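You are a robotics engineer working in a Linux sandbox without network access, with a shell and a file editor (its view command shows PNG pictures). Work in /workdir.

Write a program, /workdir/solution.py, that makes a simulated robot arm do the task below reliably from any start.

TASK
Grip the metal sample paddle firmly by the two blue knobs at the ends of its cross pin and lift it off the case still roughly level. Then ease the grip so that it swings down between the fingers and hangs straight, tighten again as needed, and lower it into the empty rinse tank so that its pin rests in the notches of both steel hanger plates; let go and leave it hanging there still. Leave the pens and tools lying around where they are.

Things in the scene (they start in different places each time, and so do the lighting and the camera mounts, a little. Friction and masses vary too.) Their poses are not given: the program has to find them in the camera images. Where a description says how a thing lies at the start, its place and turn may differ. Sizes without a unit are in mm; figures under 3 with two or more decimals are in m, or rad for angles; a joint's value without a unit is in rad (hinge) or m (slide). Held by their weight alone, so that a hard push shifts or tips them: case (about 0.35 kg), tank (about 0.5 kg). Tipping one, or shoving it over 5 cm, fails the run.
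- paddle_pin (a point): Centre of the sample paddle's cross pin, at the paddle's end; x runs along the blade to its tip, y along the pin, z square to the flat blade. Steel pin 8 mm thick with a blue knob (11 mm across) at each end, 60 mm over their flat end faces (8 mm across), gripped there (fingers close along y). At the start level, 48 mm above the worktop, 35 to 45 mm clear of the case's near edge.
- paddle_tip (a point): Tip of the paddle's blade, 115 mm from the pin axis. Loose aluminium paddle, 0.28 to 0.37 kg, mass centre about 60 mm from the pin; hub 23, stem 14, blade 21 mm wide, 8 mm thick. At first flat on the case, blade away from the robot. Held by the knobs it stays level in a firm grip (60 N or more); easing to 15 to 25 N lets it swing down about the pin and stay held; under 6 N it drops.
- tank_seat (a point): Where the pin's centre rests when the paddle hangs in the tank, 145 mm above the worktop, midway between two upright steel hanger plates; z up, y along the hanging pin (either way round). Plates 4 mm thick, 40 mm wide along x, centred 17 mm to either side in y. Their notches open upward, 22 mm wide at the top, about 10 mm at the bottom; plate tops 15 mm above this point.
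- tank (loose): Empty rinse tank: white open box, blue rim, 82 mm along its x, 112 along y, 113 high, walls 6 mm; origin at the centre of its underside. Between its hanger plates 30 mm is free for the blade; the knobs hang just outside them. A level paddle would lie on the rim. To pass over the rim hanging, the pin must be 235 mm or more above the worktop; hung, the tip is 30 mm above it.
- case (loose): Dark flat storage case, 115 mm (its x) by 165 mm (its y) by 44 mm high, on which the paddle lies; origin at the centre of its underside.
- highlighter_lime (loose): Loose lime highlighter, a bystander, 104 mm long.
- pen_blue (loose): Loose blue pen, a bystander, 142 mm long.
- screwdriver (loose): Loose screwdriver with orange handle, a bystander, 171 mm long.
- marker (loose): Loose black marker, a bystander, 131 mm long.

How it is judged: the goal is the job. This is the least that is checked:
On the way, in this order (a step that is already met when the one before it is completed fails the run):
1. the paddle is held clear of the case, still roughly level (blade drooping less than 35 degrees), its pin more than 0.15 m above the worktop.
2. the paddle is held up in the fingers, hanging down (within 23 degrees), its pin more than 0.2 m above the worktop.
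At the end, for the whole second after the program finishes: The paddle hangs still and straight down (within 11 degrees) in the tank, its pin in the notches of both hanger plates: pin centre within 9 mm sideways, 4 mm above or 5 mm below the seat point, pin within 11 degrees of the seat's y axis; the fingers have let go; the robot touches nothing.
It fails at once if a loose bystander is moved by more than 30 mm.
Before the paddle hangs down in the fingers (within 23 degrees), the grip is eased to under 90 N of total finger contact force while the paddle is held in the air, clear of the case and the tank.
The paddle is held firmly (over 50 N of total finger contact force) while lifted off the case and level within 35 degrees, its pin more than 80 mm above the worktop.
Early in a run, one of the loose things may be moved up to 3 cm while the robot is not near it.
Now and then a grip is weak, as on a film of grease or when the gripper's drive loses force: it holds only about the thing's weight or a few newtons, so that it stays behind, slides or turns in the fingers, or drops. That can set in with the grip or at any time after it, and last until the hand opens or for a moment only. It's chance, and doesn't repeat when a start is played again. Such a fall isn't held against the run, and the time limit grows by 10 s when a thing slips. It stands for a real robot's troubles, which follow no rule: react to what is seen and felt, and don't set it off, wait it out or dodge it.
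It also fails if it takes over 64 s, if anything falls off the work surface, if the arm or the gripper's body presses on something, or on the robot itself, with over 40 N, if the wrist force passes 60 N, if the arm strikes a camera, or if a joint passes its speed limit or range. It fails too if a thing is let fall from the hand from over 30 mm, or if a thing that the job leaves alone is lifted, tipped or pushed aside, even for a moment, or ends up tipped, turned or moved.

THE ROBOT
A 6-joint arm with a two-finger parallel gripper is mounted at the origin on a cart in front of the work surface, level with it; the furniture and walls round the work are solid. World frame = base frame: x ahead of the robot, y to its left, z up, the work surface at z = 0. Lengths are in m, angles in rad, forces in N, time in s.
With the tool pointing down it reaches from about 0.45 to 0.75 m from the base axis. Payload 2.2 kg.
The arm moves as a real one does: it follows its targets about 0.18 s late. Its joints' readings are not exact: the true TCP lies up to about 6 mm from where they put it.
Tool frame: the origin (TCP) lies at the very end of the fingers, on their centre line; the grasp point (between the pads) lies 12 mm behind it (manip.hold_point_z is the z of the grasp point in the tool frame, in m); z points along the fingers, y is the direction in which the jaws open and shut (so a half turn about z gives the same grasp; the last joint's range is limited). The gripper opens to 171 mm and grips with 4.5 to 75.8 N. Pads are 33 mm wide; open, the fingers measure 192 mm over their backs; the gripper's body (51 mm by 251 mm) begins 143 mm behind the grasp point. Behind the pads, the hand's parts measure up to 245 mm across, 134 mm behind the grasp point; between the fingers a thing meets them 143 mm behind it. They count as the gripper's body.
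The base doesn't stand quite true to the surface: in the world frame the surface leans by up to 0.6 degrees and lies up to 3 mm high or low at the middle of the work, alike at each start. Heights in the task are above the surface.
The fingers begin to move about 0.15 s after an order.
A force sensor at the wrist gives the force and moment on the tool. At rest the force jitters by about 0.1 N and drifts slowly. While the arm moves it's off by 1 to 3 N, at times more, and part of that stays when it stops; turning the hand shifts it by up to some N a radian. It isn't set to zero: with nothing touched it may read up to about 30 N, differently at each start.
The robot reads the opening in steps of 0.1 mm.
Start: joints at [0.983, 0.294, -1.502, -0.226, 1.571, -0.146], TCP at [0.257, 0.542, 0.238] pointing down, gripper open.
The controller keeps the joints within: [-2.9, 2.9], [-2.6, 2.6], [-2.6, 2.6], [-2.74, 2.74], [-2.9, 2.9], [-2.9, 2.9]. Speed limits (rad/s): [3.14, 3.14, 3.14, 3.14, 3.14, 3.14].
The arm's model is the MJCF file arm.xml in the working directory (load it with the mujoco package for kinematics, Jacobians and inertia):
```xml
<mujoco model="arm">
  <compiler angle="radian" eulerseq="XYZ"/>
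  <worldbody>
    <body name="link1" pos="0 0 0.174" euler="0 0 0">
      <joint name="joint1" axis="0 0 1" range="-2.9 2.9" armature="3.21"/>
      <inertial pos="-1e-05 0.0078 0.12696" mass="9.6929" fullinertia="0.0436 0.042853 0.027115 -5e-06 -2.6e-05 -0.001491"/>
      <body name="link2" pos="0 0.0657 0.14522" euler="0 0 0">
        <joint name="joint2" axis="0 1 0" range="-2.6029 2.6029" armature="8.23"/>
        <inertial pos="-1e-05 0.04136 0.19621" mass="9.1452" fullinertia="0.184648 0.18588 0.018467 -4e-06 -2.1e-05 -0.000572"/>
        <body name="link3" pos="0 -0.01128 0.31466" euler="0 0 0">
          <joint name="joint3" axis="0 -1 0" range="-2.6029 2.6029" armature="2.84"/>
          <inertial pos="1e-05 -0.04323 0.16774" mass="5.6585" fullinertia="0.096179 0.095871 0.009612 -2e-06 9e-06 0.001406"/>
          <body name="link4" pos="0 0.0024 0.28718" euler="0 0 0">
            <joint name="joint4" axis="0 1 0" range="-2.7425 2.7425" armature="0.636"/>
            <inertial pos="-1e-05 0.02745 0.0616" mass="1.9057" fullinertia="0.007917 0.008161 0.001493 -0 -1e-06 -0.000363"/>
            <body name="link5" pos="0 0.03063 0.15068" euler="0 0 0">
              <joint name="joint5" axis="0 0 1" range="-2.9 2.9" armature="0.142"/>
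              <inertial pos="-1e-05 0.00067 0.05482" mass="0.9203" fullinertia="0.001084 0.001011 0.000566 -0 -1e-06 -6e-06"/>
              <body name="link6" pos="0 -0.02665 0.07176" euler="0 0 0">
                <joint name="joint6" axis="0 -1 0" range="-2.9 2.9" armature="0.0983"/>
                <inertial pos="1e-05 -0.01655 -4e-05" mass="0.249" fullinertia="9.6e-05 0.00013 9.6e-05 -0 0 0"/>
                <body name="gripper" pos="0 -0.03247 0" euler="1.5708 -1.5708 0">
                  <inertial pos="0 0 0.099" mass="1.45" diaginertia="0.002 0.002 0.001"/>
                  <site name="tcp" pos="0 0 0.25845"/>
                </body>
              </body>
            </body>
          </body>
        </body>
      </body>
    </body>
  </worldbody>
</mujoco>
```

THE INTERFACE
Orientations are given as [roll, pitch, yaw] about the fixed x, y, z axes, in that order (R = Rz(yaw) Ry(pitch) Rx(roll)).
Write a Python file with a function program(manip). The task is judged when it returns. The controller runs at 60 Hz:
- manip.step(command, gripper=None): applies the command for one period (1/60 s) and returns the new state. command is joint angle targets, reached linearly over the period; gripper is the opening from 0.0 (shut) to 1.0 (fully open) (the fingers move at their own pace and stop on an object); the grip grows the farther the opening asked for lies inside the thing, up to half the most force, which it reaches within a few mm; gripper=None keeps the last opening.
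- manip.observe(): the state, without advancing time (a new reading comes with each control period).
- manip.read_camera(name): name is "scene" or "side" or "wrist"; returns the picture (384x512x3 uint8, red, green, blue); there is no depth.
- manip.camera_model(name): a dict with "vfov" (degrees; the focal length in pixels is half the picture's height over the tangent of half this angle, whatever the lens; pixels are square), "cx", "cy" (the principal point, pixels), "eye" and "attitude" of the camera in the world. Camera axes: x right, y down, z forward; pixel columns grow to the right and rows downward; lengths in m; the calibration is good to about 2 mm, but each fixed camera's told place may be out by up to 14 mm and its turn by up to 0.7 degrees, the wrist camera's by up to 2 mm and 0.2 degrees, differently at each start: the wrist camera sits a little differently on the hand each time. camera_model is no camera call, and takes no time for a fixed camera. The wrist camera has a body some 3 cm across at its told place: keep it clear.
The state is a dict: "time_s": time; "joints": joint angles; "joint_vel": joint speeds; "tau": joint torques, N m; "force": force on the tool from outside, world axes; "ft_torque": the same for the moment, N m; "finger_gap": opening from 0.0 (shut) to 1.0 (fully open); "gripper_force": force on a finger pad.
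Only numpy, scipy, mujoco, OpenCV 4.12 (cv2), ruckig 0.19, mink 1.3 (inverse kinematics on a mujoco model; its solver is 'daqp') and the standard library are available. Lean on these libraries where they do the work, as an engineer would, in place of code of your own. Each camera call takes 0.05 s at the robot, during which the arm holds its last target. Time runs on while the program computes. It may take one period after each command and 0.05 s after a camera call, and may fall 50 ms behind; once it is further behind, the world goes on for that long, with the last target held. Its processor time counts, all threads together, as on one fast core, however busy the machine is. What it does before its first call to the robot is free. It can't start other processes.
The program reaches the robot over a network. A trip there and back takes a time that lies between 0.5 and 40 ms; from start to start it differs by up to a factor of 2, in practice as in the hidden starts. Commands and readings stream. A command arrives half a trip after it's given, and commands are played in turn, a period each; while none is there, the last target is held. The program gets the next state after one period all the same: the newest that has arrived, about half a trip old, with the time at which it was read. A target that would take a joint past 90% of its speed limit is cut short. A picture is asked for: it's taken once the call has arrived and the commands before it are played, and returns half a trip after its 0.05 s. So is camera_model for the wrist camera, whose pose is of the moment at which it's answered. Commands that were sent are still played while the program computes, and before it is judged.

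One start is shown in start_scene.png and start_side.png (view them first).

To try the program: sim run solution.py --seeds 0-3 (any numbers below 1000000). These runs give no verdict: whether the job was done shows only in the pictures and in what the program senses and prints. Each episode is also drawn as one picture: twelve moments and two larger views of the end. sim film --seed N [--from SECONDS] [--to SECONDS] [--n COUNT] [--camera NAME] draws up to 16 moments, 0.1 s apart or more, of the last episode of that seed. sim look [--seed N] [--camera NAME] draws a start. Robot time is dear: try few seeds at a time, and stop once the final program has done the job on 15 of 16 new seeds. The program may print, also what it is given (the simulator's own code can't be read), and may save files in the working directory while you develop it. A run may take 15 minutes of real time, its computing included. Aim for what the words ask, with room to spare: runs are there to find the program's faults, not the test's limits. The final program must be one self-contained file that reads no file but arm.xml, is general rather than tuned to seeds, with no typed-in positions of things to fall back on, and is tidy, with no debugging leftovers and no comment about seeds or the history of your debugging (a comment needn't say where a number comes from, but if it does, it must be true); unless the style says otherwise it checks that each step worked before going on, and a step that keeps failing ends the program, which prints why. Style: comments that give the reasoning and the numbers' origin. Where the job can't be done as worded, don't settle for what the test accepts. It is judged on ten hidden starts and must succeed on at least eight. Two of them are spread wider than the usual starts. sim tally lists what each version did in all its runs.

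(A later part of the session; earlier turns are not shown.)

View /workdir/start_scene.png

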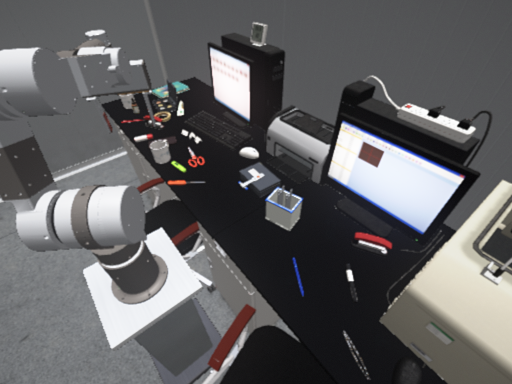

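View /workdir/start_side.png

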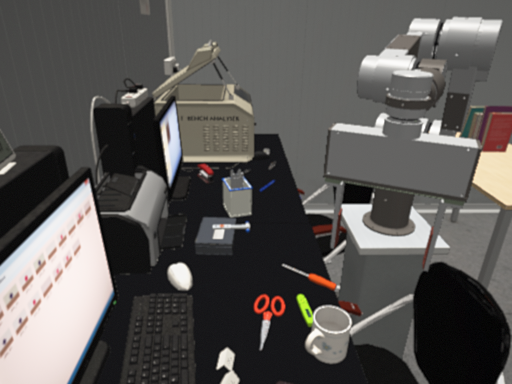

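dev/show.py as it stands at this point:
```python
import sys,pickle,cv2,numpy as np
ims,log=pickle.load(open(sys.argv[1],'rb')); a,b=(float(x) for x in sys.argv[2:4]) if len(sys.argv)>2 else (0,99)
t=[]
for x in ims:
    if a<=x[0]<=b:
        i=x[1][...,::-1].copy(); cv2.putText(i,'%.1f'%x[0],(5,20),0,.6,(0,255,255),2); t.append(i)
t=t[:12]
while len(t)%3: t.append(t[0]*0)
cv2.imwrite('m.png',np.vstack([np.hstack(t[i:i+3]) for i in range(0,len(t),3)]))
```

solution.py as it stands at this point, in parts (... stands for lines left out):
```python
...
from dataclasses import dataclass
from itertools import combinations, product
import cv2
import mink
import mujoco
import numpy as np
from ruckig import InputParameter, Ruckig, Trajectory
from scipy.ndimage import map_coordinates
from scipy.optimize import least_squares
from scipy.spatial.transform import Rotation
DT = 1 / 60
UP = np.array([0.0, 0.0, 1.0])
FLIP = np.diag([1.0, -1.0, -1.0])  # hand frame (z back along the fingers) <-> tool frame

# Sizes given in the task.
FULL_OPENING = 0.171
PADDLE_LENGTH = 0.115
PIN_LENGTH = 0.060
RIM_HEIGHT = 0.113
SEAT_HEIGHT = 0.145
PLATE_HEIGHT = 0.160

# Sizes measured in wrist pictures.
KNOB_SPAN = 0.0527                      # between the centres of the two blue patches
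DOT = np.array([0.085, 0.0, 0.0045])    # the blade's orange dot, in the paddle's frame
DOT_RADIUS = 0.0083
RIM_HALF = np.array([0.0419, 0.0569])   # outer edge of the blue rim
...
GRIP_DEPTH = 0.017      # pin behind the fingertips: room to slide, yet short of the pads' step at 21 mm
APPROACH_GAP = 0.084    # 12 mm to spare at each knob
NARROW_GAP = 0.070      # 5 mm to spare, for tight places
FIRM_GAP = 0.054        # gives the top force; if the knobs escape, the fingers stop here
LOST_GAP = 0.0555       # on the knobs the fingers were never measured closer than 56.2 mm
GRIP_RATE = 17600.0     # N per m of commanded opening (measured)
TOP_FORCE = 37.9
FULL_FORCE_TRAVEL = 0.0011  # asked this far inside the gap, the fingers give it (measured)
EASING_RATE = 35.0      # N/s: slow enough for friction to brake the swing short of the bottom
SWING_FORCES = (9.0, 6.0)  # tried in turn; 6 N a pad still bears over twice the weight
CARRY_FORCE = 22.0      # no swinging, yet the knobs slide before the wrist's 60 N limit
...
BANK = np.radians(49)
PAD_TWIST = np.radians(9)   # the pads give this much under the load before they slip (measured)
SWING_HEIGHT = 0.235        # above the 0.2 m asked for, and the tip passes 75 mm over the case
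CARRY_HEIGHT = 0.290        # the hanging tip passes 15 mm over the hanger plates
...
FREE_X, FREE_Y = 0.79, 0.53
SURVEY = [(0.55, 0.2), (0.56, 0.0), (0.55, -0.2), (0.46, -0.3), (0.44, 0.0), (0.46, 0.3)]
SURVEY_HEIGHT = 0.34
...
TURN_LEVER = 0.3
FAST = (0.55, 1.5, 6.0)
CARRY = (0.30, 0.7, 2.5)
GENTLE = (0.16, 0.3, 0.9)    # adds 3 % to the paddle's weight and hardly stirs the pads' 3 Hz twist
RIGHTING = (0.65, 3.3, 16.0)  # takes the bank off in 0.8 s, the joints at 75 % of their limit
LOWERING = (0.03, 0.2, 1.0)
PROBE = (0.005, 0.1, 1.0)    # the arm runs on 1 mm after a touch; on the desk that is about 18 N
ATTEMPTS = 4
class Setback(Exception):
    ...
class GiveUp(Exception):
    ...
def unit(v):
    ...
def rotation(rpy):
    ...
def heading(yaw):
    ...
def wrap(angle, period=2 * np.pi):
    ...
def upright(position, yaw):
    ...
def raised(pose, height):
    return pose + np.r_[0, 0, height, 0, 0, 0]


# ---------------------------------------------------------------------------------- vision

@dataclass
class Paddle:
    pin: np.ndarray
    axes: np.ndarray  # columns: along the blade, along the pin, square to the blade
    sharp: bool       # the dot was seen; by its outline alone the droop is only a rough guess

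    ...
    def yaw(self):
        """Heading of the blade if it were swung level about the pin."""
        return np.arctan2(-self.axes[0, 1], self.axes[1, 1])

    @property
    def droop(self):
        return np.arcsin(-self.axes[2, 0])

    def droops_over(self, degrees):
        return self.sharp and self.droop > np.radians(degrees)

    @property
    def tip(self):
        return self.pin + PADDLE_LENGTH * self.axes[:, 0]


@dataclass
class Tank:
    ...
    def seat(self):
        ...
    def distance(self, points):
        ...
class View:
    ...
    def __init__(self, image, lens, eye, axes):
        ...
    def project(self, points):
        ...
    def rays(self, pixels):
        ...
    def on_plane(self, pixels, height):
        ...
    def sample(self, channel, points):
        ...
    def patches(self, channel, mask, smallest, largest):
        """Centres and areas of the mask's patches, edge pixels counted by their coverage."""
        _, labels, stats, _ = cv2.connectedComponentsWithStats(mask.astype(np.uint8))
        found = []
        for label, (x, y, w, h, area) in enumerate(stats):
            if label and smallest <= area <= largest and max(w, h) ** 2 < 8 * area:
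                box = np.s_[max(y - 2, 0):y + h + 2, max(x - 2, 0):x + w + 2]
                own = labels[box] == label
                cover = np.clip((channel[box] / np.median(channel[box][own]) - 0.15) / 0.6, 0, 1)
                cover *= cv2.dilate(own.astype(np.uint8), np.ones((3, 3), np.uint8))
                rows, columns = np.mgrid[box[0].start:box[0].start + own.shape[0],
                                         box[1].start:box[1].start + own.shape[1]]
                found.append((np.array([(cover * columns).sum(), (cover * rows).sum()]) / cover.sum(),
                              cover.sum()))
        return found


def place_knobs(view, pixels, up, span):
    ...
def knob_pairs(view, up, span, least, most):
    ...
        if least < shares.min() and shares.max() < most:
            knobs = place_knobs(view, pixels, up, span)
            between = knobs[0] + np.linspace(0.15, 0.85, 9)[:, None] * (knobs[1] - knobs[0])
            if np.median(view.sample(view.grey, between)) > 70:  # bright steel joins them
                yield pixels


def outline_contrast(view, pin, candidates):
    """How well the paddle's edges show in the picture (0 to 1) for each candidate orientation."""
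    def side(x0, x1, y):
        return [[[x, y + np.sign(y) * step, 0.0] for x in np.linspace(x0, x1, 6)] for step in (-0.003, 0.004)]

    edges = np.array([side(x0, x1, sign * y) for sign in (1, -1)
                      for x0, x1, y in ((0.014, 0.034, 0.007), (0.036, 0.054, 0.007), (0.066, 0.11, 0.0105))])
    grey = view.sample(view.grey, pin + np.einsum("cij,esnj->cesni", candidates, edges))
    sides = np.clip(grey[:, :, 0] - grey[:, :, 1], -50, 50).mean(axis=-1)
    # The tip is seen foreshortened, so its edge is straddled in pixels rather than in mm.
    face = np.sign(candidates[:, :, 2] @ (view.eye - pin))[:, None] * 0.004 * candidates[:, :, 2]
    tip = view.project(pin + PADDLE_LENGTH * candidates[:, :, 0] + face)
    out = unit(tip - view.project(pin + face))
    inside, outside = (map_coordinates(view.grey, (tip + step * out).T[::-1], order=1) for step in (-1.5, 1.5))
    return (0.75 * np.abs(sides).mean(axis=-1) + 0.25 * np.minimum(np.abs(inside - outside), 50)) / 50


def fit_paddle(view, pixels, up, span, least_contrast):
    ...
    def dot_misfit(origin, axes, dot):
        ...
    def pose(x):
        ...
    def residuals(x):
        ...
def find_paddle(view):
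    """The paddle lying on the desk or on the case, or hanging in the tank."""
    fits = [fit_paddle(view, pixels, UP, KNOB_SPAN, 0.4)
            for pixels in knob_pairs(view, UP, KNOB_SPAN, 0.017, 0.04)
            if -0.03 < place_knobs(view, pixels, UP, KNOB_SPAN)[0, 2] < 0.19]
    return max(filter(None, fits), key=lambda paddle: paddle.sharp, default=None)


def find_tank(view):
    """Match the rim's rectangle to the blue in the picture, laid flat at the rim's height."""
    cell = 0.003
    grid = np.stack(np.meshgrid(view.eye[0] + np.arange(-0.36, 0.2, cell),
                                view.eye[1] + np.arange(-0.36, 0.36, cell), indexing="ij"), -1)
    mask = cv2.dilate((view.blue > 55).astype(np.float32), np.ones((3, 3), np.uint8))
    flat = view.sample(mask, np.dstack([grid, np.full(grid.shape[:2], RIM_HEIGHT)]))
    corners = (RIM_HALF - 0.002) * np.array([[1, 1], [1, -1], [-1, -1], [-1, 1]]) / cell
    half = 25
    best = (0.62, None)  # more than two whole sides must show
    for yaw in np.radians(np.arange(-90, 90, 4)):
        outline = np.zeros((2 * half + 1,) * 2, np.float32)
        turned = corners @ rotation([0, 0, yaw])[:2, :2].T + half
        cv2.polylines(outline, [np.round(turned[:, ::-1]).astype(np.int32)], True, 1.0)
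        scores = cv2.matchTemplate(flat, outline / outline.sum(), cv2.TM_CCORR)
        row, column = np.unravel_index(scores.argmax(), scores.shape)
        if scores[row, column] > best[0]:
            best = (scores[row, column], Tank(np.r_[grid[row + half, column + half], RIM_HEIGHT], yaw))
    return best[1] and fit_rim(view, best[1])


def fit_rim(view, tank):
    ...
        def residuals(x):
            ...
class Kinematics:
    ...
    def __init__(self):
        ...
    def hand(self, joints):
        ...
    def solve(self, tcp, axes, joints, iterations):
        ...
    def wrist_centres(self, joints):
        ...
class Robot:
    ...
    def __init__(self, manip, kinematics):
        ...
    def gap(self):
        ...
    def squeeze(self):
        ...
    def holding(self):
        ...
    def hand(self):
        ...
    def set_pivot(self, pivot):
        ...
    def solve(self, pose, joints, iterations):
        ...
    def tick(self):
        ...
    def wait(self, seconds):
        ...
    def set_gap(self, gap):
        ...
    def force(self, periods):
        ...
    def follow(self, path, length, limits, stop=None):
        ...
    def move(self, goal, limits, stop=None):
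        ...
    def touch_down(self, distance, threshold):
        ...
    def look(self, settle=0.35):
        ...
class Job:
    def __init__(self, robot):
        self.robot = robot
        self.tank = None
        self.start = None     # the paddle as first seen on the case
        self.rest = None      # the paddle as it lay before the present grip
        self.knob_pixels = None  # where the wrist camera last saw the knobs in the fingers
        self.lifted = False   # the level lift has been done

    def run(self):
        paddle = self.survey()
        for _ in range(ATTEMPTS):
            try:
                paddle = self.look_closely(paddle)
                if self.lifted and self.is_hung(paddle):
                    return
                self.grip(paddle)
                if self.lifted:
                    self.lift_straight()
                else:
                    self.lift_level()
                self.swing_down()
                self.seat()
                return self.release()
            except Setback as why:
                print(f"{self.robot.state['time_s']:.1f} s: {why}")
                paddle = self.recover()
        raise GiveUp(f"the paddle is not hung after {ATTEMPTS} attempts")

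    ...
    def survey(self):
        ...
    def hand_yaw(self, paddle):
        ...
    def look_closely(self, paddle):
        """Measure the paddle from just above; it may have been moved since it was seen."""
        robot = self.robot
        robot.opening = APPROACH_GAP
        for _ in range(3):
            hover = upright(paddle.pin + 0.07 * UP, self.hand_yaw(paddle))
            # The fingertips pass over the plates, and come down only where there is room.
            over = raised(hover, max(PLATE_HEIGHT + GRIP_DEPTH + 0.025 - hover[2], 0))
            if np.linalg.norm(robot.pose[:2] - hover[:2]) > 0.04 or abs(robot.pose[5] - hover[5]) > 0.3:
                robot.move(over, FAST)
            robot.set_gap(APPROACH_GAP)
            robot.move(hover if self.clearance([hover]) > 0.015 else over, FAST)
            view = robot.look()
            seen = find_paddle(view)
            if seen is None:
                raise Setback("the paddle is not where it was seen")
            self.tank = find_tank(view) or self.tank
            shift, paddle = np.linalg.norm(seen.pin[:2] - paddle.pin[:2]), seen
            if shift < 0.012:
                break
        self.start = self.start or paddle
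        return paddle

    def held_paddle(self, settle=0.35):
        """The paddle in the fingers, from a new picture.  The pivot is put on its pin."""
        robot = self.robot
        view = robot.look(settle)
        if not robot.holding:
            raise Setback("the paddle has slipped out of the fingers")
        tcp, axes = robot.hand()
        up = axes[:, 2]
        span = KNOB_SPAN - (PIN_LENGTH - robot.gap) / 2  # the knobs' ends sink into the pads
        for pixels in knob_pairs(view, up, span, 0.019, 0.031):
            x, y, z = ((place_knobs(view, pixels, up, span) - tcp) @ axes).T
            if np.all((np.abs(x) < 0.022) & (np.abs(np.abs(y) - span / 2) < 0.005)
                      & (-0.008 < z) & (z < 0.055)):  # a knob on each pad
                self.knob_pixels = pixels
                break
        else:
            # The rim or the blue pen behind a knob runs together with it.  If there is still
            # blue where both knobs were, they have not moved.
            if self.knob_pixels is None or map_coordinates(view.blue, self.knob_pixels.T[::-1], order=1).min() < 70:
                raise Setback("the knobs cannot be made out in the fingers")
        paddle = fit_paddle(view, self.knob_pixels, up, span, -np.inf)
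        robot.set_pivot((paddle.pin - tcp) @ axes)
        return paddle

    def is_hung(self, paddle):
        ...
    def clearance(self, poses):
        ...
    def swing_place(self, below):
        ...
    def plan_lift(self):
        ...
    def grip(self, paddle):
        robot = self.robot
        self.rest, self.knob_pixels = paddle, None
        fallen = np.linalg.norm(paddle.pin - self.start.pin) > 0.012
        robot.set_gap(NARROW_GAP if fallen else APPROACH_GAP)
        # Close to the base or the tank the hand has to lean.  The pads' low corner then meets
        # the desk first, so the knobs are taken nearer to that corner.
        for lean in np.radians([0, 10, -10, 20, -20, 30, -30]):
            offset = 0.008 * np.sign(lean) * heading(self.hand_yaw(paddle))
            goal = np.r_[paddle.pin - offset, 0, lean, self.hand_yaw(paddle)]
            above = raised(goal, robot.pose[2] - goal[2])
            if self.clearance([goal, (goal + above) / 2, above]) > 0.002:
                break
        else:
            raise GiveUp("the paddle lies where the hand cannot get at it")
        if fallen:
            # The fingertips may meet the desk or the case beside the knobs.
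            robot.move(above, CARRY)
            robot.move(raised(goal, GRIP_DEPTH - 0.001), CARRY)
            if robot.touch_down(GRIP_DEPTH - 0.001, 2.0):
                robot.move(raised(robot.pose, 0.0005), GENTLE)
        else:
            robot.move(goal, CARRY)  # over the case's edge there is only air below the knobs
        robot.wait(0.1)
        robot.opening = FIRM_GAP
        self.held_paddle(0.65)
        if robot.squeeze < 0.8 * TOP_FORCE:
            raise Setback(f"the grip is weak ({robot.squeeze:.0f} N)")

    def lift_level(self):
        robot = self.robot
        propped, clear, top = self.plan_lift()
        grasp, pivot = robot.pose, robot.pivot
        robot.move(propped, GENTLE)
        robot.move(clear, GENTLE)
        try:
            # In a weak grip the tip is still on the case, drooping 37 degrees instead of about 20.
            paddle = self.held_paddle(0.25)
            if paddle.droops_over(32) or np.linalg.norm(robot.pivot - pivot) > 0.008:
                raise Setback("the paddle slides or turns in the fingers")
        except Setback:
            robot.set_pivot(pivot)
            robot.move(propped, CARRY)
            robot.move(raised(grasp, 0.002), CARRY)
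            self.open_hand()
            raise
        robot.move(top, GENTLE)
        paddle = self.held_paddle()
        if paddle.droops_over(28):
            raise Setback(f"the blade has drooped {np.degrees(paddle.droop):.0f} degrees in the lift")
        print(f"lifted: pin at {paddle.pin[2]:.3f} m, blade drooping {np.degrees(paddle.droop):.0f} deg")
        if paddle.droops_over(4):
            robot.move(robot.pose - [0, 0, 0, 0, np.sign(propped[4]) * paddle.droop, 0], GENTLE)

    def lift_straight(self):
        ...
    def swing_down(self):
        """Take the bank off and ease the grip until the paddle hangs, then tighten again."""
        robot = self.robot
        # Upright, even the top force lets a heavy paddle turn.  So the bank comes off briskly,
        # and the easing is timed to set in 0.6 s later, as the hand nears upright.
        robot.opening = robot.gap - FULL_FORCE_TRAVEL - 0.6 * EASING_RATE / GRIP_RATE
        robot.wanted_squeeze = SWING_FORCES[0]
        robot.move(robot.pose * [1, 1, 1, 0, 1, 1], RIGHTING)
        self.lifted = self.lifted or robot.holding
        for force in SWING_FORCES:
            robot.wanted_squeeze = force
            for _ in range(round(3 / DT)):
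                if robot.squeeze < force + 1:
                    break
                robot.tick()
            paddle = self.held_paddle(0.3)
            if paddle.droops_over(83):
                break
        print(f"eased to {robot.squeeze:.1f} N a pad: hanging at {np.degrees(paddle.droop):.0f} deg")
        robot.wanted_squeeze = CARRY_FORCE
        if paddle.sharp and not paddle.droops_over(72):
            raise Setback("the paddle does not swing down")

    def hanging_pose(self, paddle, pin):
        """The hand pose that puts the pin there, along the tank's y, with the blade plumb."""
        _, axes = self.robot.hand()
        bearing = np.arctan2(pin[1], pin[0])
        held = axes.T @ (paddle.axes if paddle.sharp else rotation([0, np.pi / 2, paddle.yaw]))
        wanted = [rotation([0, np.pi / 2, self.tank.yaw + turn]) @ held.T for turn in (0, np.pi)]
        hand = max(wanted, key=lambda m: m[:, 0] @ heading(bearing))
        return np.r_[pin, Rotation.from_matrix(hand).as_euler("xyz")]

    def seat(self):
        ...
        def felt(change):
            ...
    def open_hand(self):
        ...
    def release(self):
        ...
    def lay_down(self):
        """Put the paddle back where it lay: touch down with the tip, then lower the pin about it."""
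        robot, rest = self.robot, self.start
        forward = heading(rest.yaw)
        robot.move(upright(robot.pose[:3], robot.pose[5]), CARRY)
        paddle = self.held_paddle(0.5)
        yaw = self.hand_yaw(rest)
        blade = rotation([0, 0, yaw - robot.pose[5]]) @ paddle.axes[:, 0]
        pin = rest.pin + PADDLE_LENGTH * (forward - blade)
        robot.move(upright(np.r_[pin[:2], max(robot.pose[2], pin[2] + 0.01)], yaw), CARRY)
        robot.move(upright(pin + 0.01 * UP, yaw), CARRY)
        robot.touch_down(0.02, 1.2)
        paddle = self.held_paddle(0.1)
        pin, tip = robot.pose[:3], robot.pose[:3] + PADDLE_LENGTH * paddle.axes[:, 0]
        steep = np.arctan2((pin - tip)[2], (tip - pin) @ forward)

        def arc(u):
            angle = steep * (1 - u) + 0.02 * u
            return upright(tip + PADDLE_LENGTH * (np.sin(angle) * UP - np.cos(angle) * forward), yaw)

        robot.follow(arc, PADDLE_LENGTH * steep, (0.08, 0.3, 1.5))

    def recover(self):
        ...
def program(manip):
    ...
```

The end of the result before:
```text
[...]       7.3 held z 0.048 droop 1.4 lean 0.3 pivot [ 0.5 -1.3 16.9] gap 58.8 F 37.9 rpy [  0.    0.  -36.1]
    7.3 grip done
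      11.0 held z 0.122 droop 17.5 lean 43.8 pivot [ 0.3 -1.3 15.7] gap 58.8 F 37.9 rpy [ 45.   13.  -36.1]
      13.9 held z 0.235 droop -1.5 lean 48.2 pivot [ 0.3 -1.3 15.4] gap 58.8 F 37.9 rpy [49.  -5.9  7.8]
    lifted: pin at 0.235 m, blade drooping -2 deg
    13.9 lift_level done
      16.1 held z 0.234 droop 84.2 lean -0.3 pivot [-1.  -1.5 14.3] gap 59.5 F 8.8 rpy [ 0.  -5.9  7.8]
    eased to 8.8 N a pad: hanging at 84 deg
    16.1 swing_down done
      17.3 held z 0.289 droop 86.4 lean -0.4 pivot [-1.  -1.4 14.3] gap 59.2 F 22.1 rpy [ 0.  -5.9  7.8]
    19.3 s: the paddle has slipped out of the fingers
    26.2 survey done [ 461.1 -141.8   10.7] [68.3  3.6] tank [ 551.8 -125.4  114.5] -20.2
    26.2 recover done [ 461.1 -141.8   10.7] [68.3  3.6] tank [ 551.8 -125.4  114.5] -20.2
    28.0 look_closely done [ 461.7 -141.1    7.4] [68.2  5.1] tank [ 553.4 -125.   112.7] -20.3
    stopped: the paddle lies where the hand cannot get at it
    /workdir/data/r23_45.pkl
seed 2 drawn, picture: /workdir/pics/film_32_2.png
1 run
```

```bash
cd /workdir; python dev/show.py data/r22_411.pkl 12 32; python - <<'E'
import pickle,cv2
s=pickle.load(open('dev/scene.pkl','rb'))[...,::-1]; cv2.imwrite('m2.png',cv2.resize(s[60:230,200:400],None,fx=4,fy=4,interpolation=cv2.INTER_CUBIC))
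E
```

View /workdir/m.png

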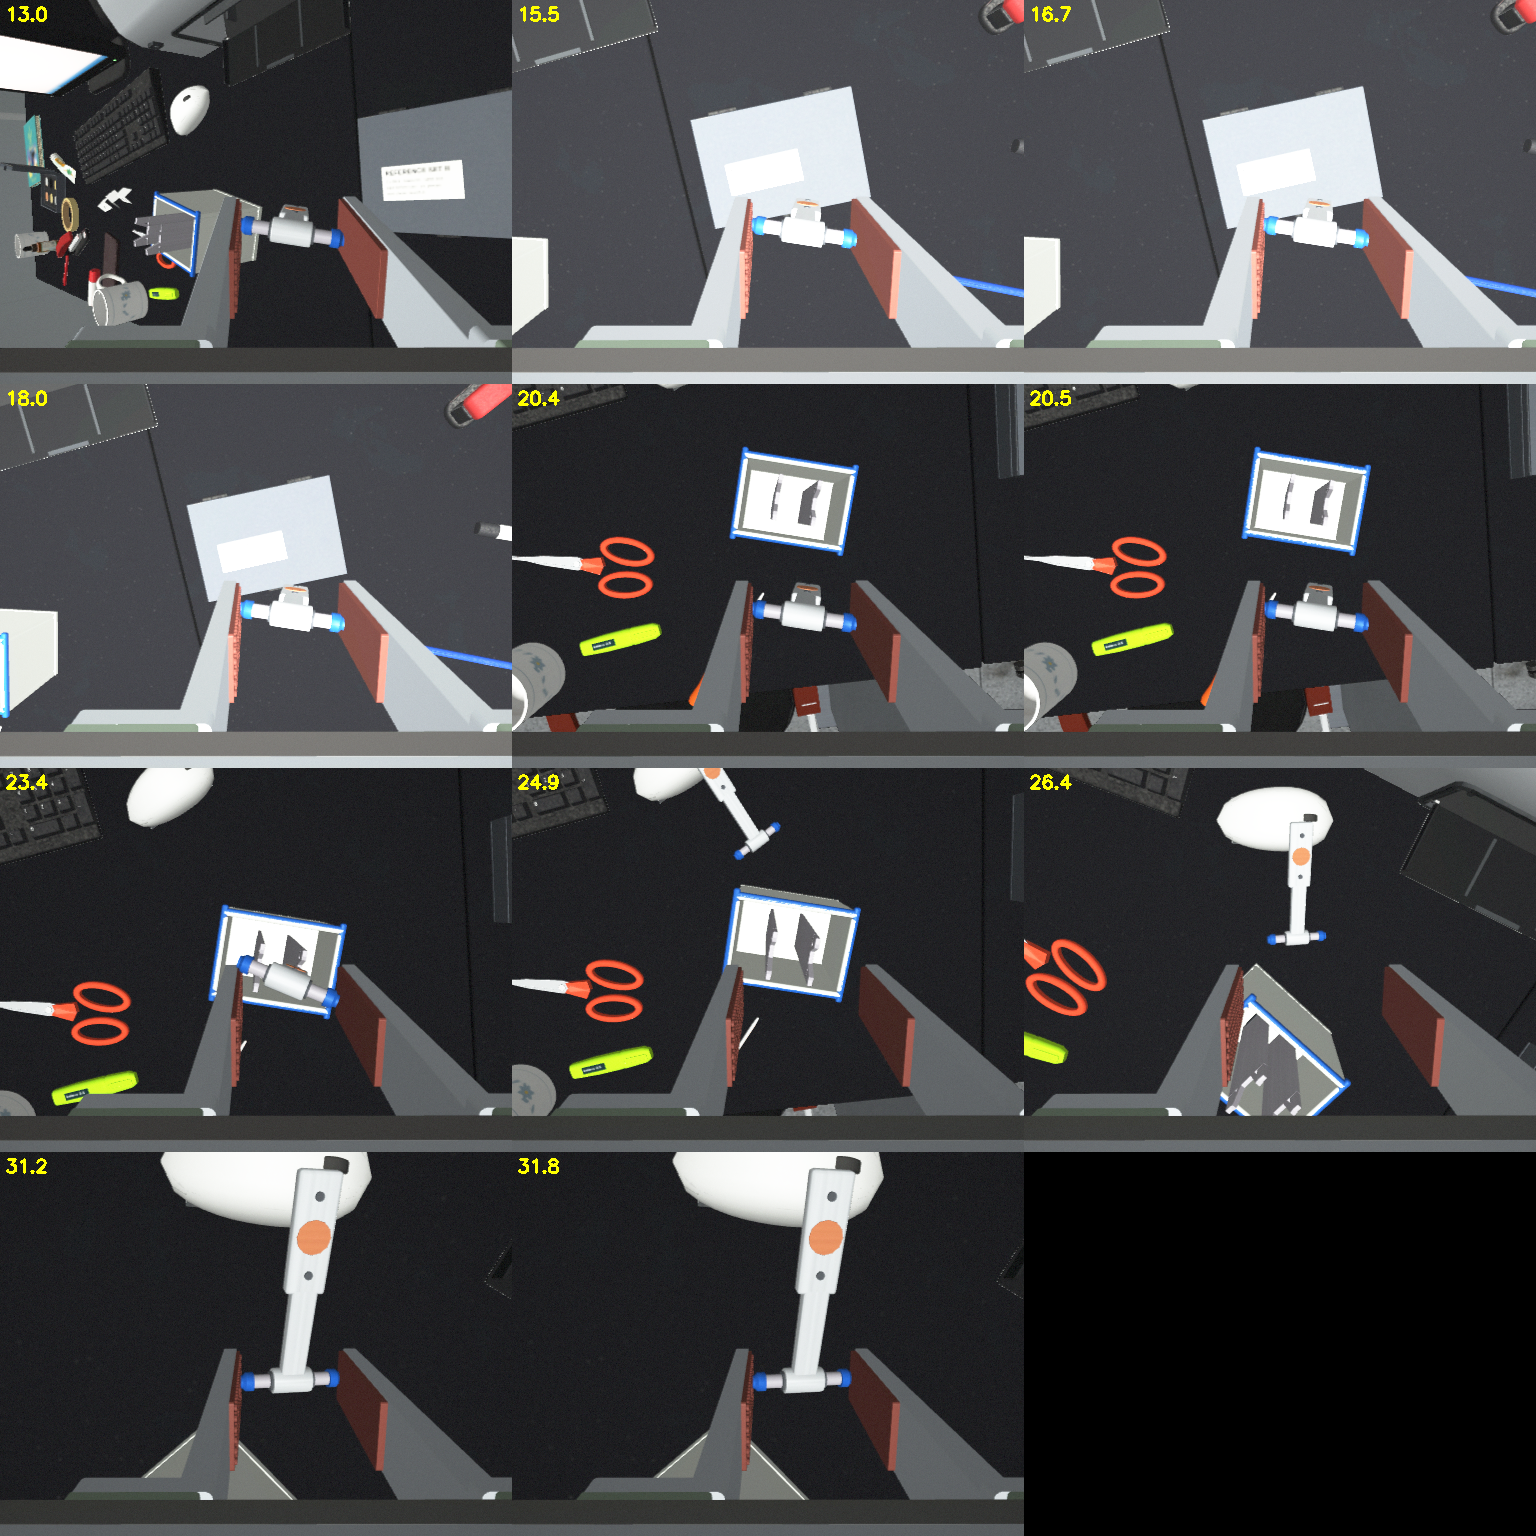

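```bash
cd /workdir; cp solution.py dev/v1.py; python - <<'E'
s=open('solution.py').read()
def rep(a,b):
    global s
    assert s.count(a)>=1,a
    s=s.replace(a,b)
def between(a,b,new):
    global s
    i=s.index(a); j=s.index(b,i); s=s[:i]+new+s[j:]
rep("max(w, h) ** 2 < 8 * area","max(w, h) ** 2 < 20 * area")
rep("    sharp: bool       # the dot was seen; by its outline alone the droop is only a rough guess\n","    sharp: bool       # the dot was seen; without it only the pin and the blade's side are known\n")
between("def outline_contrast(","def find_tank(",'''def blade_frames(knobs, up, droops):
    """Paddle axes for each droop in degrees, first to one side of the pin and then to the other."""
    y = unit(knobs[0] - knobs[1])
    turns = Rotation.from_euler("y", np.array(droops)[:, None], degrees=True).as_matrix()
    return np.concatenate([np.column_stack([np.cross(way, up), way, up]) @ turns for way in (y, -y)])


def fit_paddle(view, pixels, up, span):
    """The paddle's whole pose from the knobs and the orange dot; None if no dot fits them."""
    def dot_misfit(pin, axes, dot):
        """Pixel error of the dot's place and of its size; the size tells up from down."""
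        centre = pin + axes @ DOT
        sight = view.eye - centre
        facing = np.maximum(np.sum(axes[..., 2] * sight, axis=-1), 1e-6)
        size = view.focal * DOT_RADIUS * np.sqrt(np.pi * facing / np.abs(sight @ view.axes[:, 2]) ** 3)
        return np.concatenate([view.project(centre) - dot[0], 0.7 * (size - np.sqrt(dot[1]))[..., None]], -1)

    def tilt_cost(sine):
        """A weak pull of the pin to square: 4 degrees weigh about a pixel, 30 degrees under three."""
        return np.arcsinh(sine / np.radians(4))

    orange = (view.blue < -25) & (view.image[..., 1] > 0.5 * view.image[..., 0])  # the pads are redder
    knobs = place_knobs(view, pixels, up, span)
    across = np.cross(unit(knobs[0] - knobs[1]), up)
    reach = 2.5 * np.linalg.norm(pixels[0] - pixels[1])
    dots = [dot for dot in view.patches(-view.blue, orange, 10, 2500)
            if np.linalg.norm(dot[0] - pixels.mean(axis=0)) < reach]
    least, best = 5.0, None  # the worst misfit accepted, in pixels
    for tilt in np.radians(np.arange(-36, 37, 3)):  # after a slip or a fall the pin is seldom square
        tilted = Rotation.from_rotvec(tilt * across).apply(up)
        knobs = place_knobs(view, pixels, tilted, span)
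        frames = blade_frames(knobs, tilted, range(-50, 110, 2))
        for dot in dots:
            misfit = np.hypot(np.linalg.norm(dot_misfit(knobs.mean(axis=0), frames, dot), axis=-1),
                              tilt_cost(np.sin(tilt)))
            if misfit.min() < least:
                least, best = misfit.min(), (knobs, frames[misfit.argmin()], dot)
    if best is None:
        return None
    knobs, axes, dot = best
    ends = np.sign((knobs - knobs.mean(axis=0)) @ axes[:, 1])[:, None] * span / 2

    def pose(x):
        return knobs.mean(axis=0) + x[:3] / 1000, Rotation.from_rotvec(x[3:], degrees=True).as_matrix() @ axes

    def residuals(x):
        pin, turned = pose(x)
        return np.r_[(view.project(pin + ends * turned[:, 1]) - pixels).ravel(),
                     dot_misfit(pin, turned, dot), tilt_cost(turned[:, 1] @ up)]

    pin, turned = pose(least_squares(residuals, np.zeros(6), method="lm").x)
    stem = view.sample(view.grey, pin + np.linspace(0.015, 0.065, 8)[:, None] * turned[:, 0])
    return Paddle(pin, turned, True) if np.median(stem) > 50 else None  # metal must lead to the dot


def guess_paddle(view, pixels):
    """A paddle whose dot is face down or lost in glare: the stem shows on which side the blade is."""
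    knobs = place_knobs(view, pixels, UP, KNOB_SPAN)
    pin, frames = knobs.mean(axis=0), blade_frames(knobs, UP, [0])
    contrasts = []
    for axes in frames:
        stem = pin + np.linspace(0.013, 0.03, 6)[:, None] * axes[:, 0]
        left, middle, right = (view.sample(view.grey, stem + y * axes[:, 1]) for y in (0.012, 0, -0.012))
        contrasts.append(np.median(middle - np.minimum(left, right)))
    return Paddle(pin, frames[np.argmax(contrasts)], False) if max(contrasts) > 20 else None


def find_paddle(view):
    """The paddle lying on the desk or on the case, or hanging in the tank."""
    fits = [fit_paddle(view, pixels, UP, KNOB_SPAN) or guess_paddle(view, pixels)
            for pixels in knob_pairs(view, UP, KNOB_SPAN, 0.017, 0.045)]
    return max((paddle for paddle in fits if paddle and -0.06 < paddle.pin[2] < 0.19),
               key=lambda paddle: paddle.sharp, default=None)


''')
between("        for pixels in knob_pairs(view, up, span, 0.019","                self.knob_pixels = pixels",'''        for pixels in knob_pairs(view, up, span, 0.019, 0.033):
            x, y, z = ((place_knobs(view, pixels, up, span) - tcp) @ axes).T
            if np.all((np.abs(x) < 0.022) & (np.abs(np.abs(y) - span / 2) < 0.005) & (np.abs(z - 0.01) < 0.03)):
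''')
rep("                self.knob_pixels = pixels\n","                self.knob_pixels = pixels  # a knob on each pad\n")
rep("        paddle = fit_paddle(view, self.knob_pixels, up, span, -np.inf)\n",'''        paddle = fit_paddle(view, self.knob_pixels, up, span)
        if paddle is None:
            # The dot is turned away, as it is when the blade has swung a little past plumb.
            knobs = place_knobs(view, self.knob_pixels, up, span)
            along = (knobs[0] - knobs[1]) * np.sign((knobs[0] - knobs[1]) @ axes[:, 1])
            paddle = Paddle(knobs.mean(axis=0), rotation([0, np.pi / 2, np.arctan2(-along[0], along[1])]), False)
''')
rep("(paddle.axes if paddle.sharp else rotation([0, np.pi / 2, paddle.yaw]))","paddle.axes")
rep('''    def droops_over(self, degrees):
        return self.sharp and self.droop > np.radians(degrees)

''','')
# lift checks
rep("        self.held_paddle(0.65)\n","        self.gripped = self.held_paddle(0.65)\n")
rep("        self.knob_pixels = None  # where","        self.gripped = None   # the same, as seen in the closed fingers\n        self.knob_pixels = None  # where")
rep("    def lift_level(self):\n        robot = self.robot\n",'''    def lift_level(self):
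        """Lift the paddle banked, its blade level, checking low down and at the top that it holds."""
        robot = self.robot

        def drooped(paddle, degrees):
            return self.gripped.sharp and paddle.droop > np.radians(degrees)  # dot down, there is no telling

''')
rep("paddle.droops_over(32)","drooped(paddle, 32)"); rep("paddle.droops_over(28)","drooped(paddle, 28)"); rep("paddle.droops_over(4)","drooped(paddle, 4)")
rep("if paddle.droops_over(83):\n                break\n","""if not paddle.sharp:  # swung past plumb: bring the camera round to the dot
                robot.move(robot.pose + [0, 0, 0, 0, np.radians(7), 0], CARRY)
                paddle = self.held_paddle()
            if paddle.sharp and paddle.droop > np.radians(83):
                break
""")
rep("if paddle.sharp and not paddle.droops_over(72):","if paddle.droop < np.radians(72):")
rep("        self.lifted = self.lifted or robot.holding\n","")
rep("""                    self.lift_level()
""","""                    self.lift_level()
""")
rep("        print(f\"eased to","        print(f\"eased to")
rep("""                self.swing_down()
                self.seat()""","""                self.swing_down()
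                self.lifted = True
                self.seat()""")
rep("self.lifted = False   # the level lift has been done","self.lifted = False   # the level lift and the swing have been done")
# keep a fallen paddle's pin above the desk
rep("""        self.start = self.start or paddle
""","""        self.start = self.start or paddle
        # A tilted pin looks short, and so too far away; but it cannot lie below the desk.
        lowest = self.start.pin[2] - PIN_ON_CASE + 0.008
        if paddle.pin[2] < lowest:
            paddle.pin = view.on_plane(view.project(paddle.pin), lowest)
""")
rep("PIN_LENGTH = 0.060\n","PIN_LENGTH = 0.060\nPIN_ON_CASE = 0.048\n")
rep("GRIP_DEPTH - 0.001), CARRY)","GRIP_DEPTH + 0.001), CARRY)"); rep("touch_down(GRIP_DEPTH - 0.001","touch_down(GRIP_DEPTH + 0.001")
between("        robot.move(upright(robot.pose[:3], robot.pose[5]), CARRY)\n        paddle = self.held_paddle(0.5)","        yaw = self.hand_yaw(rest)",'''        robot.move(upright(robot.pose[:3], robot.pose[5]), CARRY)
        robot.wanted_squeeze = SWING_FORCES[0]  # so that the pin turns freely
        paddle = self.held_paddle(1.6)
''')
open('solution.py','w').write(s)
E
cat > dev/off5.py <<'E'
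import sys,pickle,glob,time; sys.path.insert(0,'.')
import solution as S
from solution import *
np.set_printoptions(precision=1,suppress=True,linewidth=170)
f=lambda p:p and '%s yaw %.1f droop %.1f lean %.1f %s'%(p.pin*1000,*np.degrees([p.yaw,p.droop,np.arcsin(p.axes[2,1])]),'' if p.sharp else 'BLUNT')
class R: pass
for fn in sys.argv[1:]:
    ims,log=pickle.load(open(glob.glob('data/'+fn+'_*')[0],'rb')); T=np.array([l[2]['time_s'] for l in log])
    r=R(); j=Job(r)
    for t,im,lens,eye,axes,hand in ims:
        v=View(im,lens,eye,axes); st=log[np.abs(T-t).argmin()][2]; t0=time.time()
        if st['gripper_force']>.3:
            r.look=lambda s:v; r.holding=True; r.hand=lambda:hand; r.gap=st['finger_gap']*.171; r.set_pivot=lambda p:setattr(r,'pivot',p)
            try: p=j.held_paddle(); print(fn,'%.1f held'%t,f(p),r.pivot*1000,'%.3f'%(time.time()-t0))
            except Setback as e: print(fn,t,e)
        else: print(fn,'%.1f free'%t,f(find_paddle(v)),'%.3f'%(time.time()-t0))
E
python dev/off5.py r22 r20 r14 r18 r23 | cut -c1-130
```

```text
r22 1.8 free None 0.002
r22 3.2 free [ 475.4 -124.1   47.7] yaw -2.3 droop 1.8 lean -0.2  0.010
r22 5.5 free [ 476.6 -123.6   49.4] yaw -2.5 droop 3.1 lean 0.3  0.012
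r22 7.3 held [ 476.9 -124.6   49.7] yaw -1.9 droop 0.9 lean 0.4  [ 0.1 -0.9 17.1] 0.014
r22 10.9 held [ 504.  -124.9  123.9] yaw -14.4 droop 17.3 lean 44.0  [-0.2 -0.9 16.1] 0.016
r22 13.0 held [ 548.5 -112.6  234. ] yaw -15.5 droop 48.1 lean 41.3  [-0.2 -0.7 14.7] 0.016
r22 15.5 held [ 548.6 -114.4  233.8] yaw -19.4 droop 82.8 lean -7.1  [ 0.2 -0.6 15.1] 0.010
r22 16.7 held [ 548.5 -114.3  233.3] yaw -19.4 droop 83.0 lean -7.0  [-0.  -0.7 14.7] 0.011
r22 18.0 held [ 548.5 -114.3  287.5] yaw -19.5 droop 82.6 lean -7.2  [ 0.3 -0.6 15.6] 0.010
r22 20.4 held [448.2 241.  288.8] yaw -13.7 droop 82.7 lean -7.2  [-0.1 -0.7 15. ] 0.021
r22 20.5 held [448.2 241.1 288.7] yaw -13.7 droop 82.7 lean -7.2  [-0.1 -0.7 15. ] 0.021
r22 23.4 free None 0.001
r22 24.9 free [619.3 246.6   1.7] yaw 28.4 droop 1.0 lean 0.1  0.017
r22 26.4 free [619.1 247.1   9.6] yaw 30.4 droop -15.8 lean 9.0  0.013
r22 31.2 held [620.8 245.4  10.9] yaw 31.8 droop -16.0 lean 10.4  [ 0.9 -1.2 10.4] 0.010
r22 31.8 held [620.8 245.5  10.9] yaw 31.8 droop -16.0 lean 10.4  [ 0.9 -1.2 10.4] 0.010
r22 33.8 free [619.6 246.2   9.3] yaw 31.0 droop -15.8 lean 8.5  0.016
r22 35.2 free [619.8 246.1   9.3] yaw 31.1 droop -15.9 lean 9.0  0.015
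r22 39.6 held [621.5 244.4  10.7] yaw 32.5 droop -15.9 lean 10.4  [-0.3 -1.2 10.3] 0.013
r22 40.3 held [621.5 244.4  10.8] yaw 32.5 droop -15.9 lean 10.4  [-0.3 -1.2 10.3] 0.012
r22 42.3 free [620.8 244.5   9.8] yaw 32.3 droop -15.9 lean 8.8  0.013
r22 43.7 free [621.  244.3   9.4] yaw 32.3 droop -15.8 lean 9.0  0.013
r22 48.0 held [622.8 242.5  10.8] yaw 33.8 droop -15.9 lean 10.4  [-0.3 -1.2 10.2] 0.012
r22 48.6417 the knobs cannot be made out in the fingers
r22 50.7 free [621.8 242.4   9.2] yaw 33.1 droop -15.6 lean 8.6  0.012
r20 1.8 free None 0.001
r20 3.2 free [ 475.  -124.4   46.5] yaw -2.6 droop 2.3 lean -0.2  0.012
r20 5.5 free [ 476.6 -123.6   49.4] yaw -2.5 droop 3.1 lean 0.4  0.014
r20 7.3 held [ 476.9 -124.6   49.7] yaw -1.9 droop 1.2 lean 0.4  [ 0.1 -0.9 15.2] 0.013
r20 10.9 held [ 504.  -124.9  123.9] yaw -14.4 droop 17.5 lean 43.9  [-0.1 -0.9 14.2] 0.016
r20 13.0 free None 0.002
r20 15.4 free None 0.001
r20 17.0 free None 0.001
r20 18.4 free None 0.002
r20 19.8 free None 0.001
r20 21.0 free None 0.001
r20 22.5 free None 0.001
r20 24.1 free None 0.001
r14 1.8 free None 0.001
r14 3.2 free None 0.001
r14 4.6 free [ 430.3 -219.6   51.2] yaw -5.1 droop -0.0 lean 0.0 BLUNT 0.009
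r14 6.7 free [ 429.6 -220.1   48.4] yaw -5.2 droop 2.6 lean 0.3  0.019
r14 8.6 held [ 430.1 -220.1   48.9] yaw -5.4 droop 0.3 lean -0.0  [ 0.3  0.4 30.3] 0.014
r14 12.3 held [ 441. -221.  123.] yaw 7.9 droop 19.2 lean -44.0  [ 0.1  0.4 29.7] 0.013
r14 17.2 free [ 430.6 -219.5   49.8] yaw -5.8 droop -0.0 lean 0.0 BLUNT 0.005
r14 18.5 free [ 430.1 -219.7   48.4] yaw -5.8 droop 3.1 lean 0.3  0.012
r14 20.4 held [ 430.4 -219.6   48.8] yaw -6.1 droop 0.5 lean -0.1  [ 0.1  0.4 30.2] 0.014
r14 24.0 held [ 441.4 -220.8  123.1] yaw 7.1 droop 19.5 lean -43.9  [ 0.   0.4 29.8] 0.014
r14 29.0 free [ 430.8 -219.1   49.8] yaw -6.4 droop -0.0 lean 0.0 BLUNT 0.006
r14 30.3 free [ 430.2 -219.5   48.2] yaw -6.5 droop 2.5 lean 0.2  0.013
r14 32.1 held [ 430.6 -219.4   48.8] yaw -6.8 droop 0.4 lean -0.1  [ 0.2  0.4 30.4] 0.013
r14 35.8 held [ 441.6 -220.7  123. ] yaw 6.3 droop 19.3 lean -43.8  [ 0.1  0.4 29.8] 0.015
r14 40.8 free [ 430.9 -218.9   49.3] yaw -7.1 droop -0.0 lean 0.0 BLUNT 0.007
r14 42.0 free [ 430.4 -219.1   48.3] yaw -7.2 droop 2.7 lean 0.3  0.012
r14 43.9 held [ 430.8 -219.1   48.9] yaw -7.5 droop 0.4 lean -0.1  [ 0.2  0.4 30.3] 0.012
r14 47.5 held [ 441.8 -220.4  123.1] yaw 5.6 droop 19.4 lean -43.9  [ 0.1  0.4 29.8] 0.012
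r14 52.5 free [ 430.9 -218.5   49.3] yaw -7.7 droop -0.0 lean 0.0 BLUNT 0.006
r18 1.8 free [465.4 205.   45.7] yaw -31.5 droop 3.2 lean 0.1  0.010
r18 3.2 free None 0.001
r18 5.5 free [465.9 204.3  48. ] yaw -31.3 droop 3.3 lean 0.4  0.013
r18 7.4 held [465.8 203.2  48.1] yaw -30.5 droop 1.3 lean 0.3  [ 0.5 -1.3 14.9] 0.012
r18 11.2 held [477.6 157.1 122.7] yaw 4.8 droop 18.5 lean -43.6  [ 0.4 -1.3 14.6] 0.013
r18 13.5 free None 0.001
r18 15.8 free [411.2 170.2  47.5] yaw -38.8 droop 2.1 lean 0.2  0.010
r18 18.2 free [410.8 170.1  47.7] yaw -38.8 droop 2.1 lean 0.2  0.011
r18 22.9 held [410.4 168.9  48. ] yaw -37.7 droop 1.1 lean 0.4  [ 0.5 -1.3 15.3] 0.012
r18 26.6 held [431.7 151.2 122.7] yaw -24.2 droop 18.6 lean -43.5  [ 0.5 -1.3 14.9] 0.011
r18 29.6 held [494.9 159.6 234.8] yaw 5.3 droop -0.4 lean -49.0  [ 0.5 -1.4 14.7] 0.012
r18 31.7 held [493.8 159.3 233.1] yaw 12.7 droop 84.1 lean 0.1  [-0.9 -1.4 13. ] 0.014
r18 32.9 held [493.6 159.2 289.3] yaw 12.7 droop 84.0 lean 0.1  [-0.8 -1.4 13.1] 0.011
r18 34.9 held [447.6 -89.1 291.2] yaw 10.8 droop 88.9 lean 0.0  [-1.  -1.5 12.9] 0.014
r18 35.0 held [447.6 -89.3 291.2] yaw 10.7 droop 88.9 lean 0.0  [-1.  -1.5 12.9] 0.012
r18 38.0 held [500.  -99.5 174.6] yaw 10.8 droop 89.3 lean 0.1  [-0.9 -1.4 13. ] 0.010
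r18 38.1 held [500.  -99.5 174.5] yaw 10.7 droop 89.3 lean 0.1  [-0.9 -1.4 13. ] 0.010
r18 41.6 held [ 500.9 -100.   145.6] yaw 10.8 droop 89.2 lean 0.0  [-0.9 -1.4 13.3] 0.010
r18 43.3 free [500.1 -99.5 145.5] yaw 10.2 droop 89.6 lean 0.3  0.010
r18 43.5 free [500.6 -99.7 145.6] yaw 10.2 droop 89.6 lean 0.3  0.010
r18 43.7 free [500.6 -99.7 145.6] yaw 10.3 droop 89.6 lean 0.3  0.010
r18 43.9 free [500.6 -99.6 145.6] yaw 10.3 droop 89.7 lean 0.2  0.008
r23 1.8 free [514.  174.8  48. ] yaw -36.3 droop 2.9 lean 0.2  0.010
r23 3.2 free [513.9 177.   44.9] yaw -35.9 droop 2.5 lean 0.2  0.009
r23 5.5 free [513.3 175.3  47.7] yaw -36.1 droop 2.6 lean 0.3  0.012
r23 7.3 held [513.  174.3  47.9] yaw -35.2 droop 1.4 lean 0.3  [ 0.5 -1.3 16.9] 0.011
r23 11.0 held [535.5 158.6 121.8] yaw -47.5 droop 17.5 lean 43.8  [ 0.3 -1.3 15.7] 0.018
r23 13.9 held [540.8 145.2 234.7] yaw 15.9 droop -1.5 lean 48.2  [ 0.3 -1.3 15.4] 0.016
r23 16.1 held [539.9 144.8 233.6] yaw 8.0 droop 84.2 lean -0.3  [-1.  -1.5 14.3] 0.013
r23 17.3 held [539.5 144.8 289.1] yaw 8.1 droop 86.4 lean -0.4  [-1.  -1.4 14.3] 0.014
r23 19.3 free None 0.001
r23 20.7 free None 0.001
r23 22.2 free None 0.001
r23 23.6 free None 0.001
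r23 25.0 free None 0.001
r23 26.2 free [ 461.1 -141.8   10.7] yaw 68.3 droop 3.6 lean -0.1  0.010
r23 28.0 free [ 461.7 -141.1    7.4] yaw 68.2 droop 5.1 lean 0.0  0.013
```

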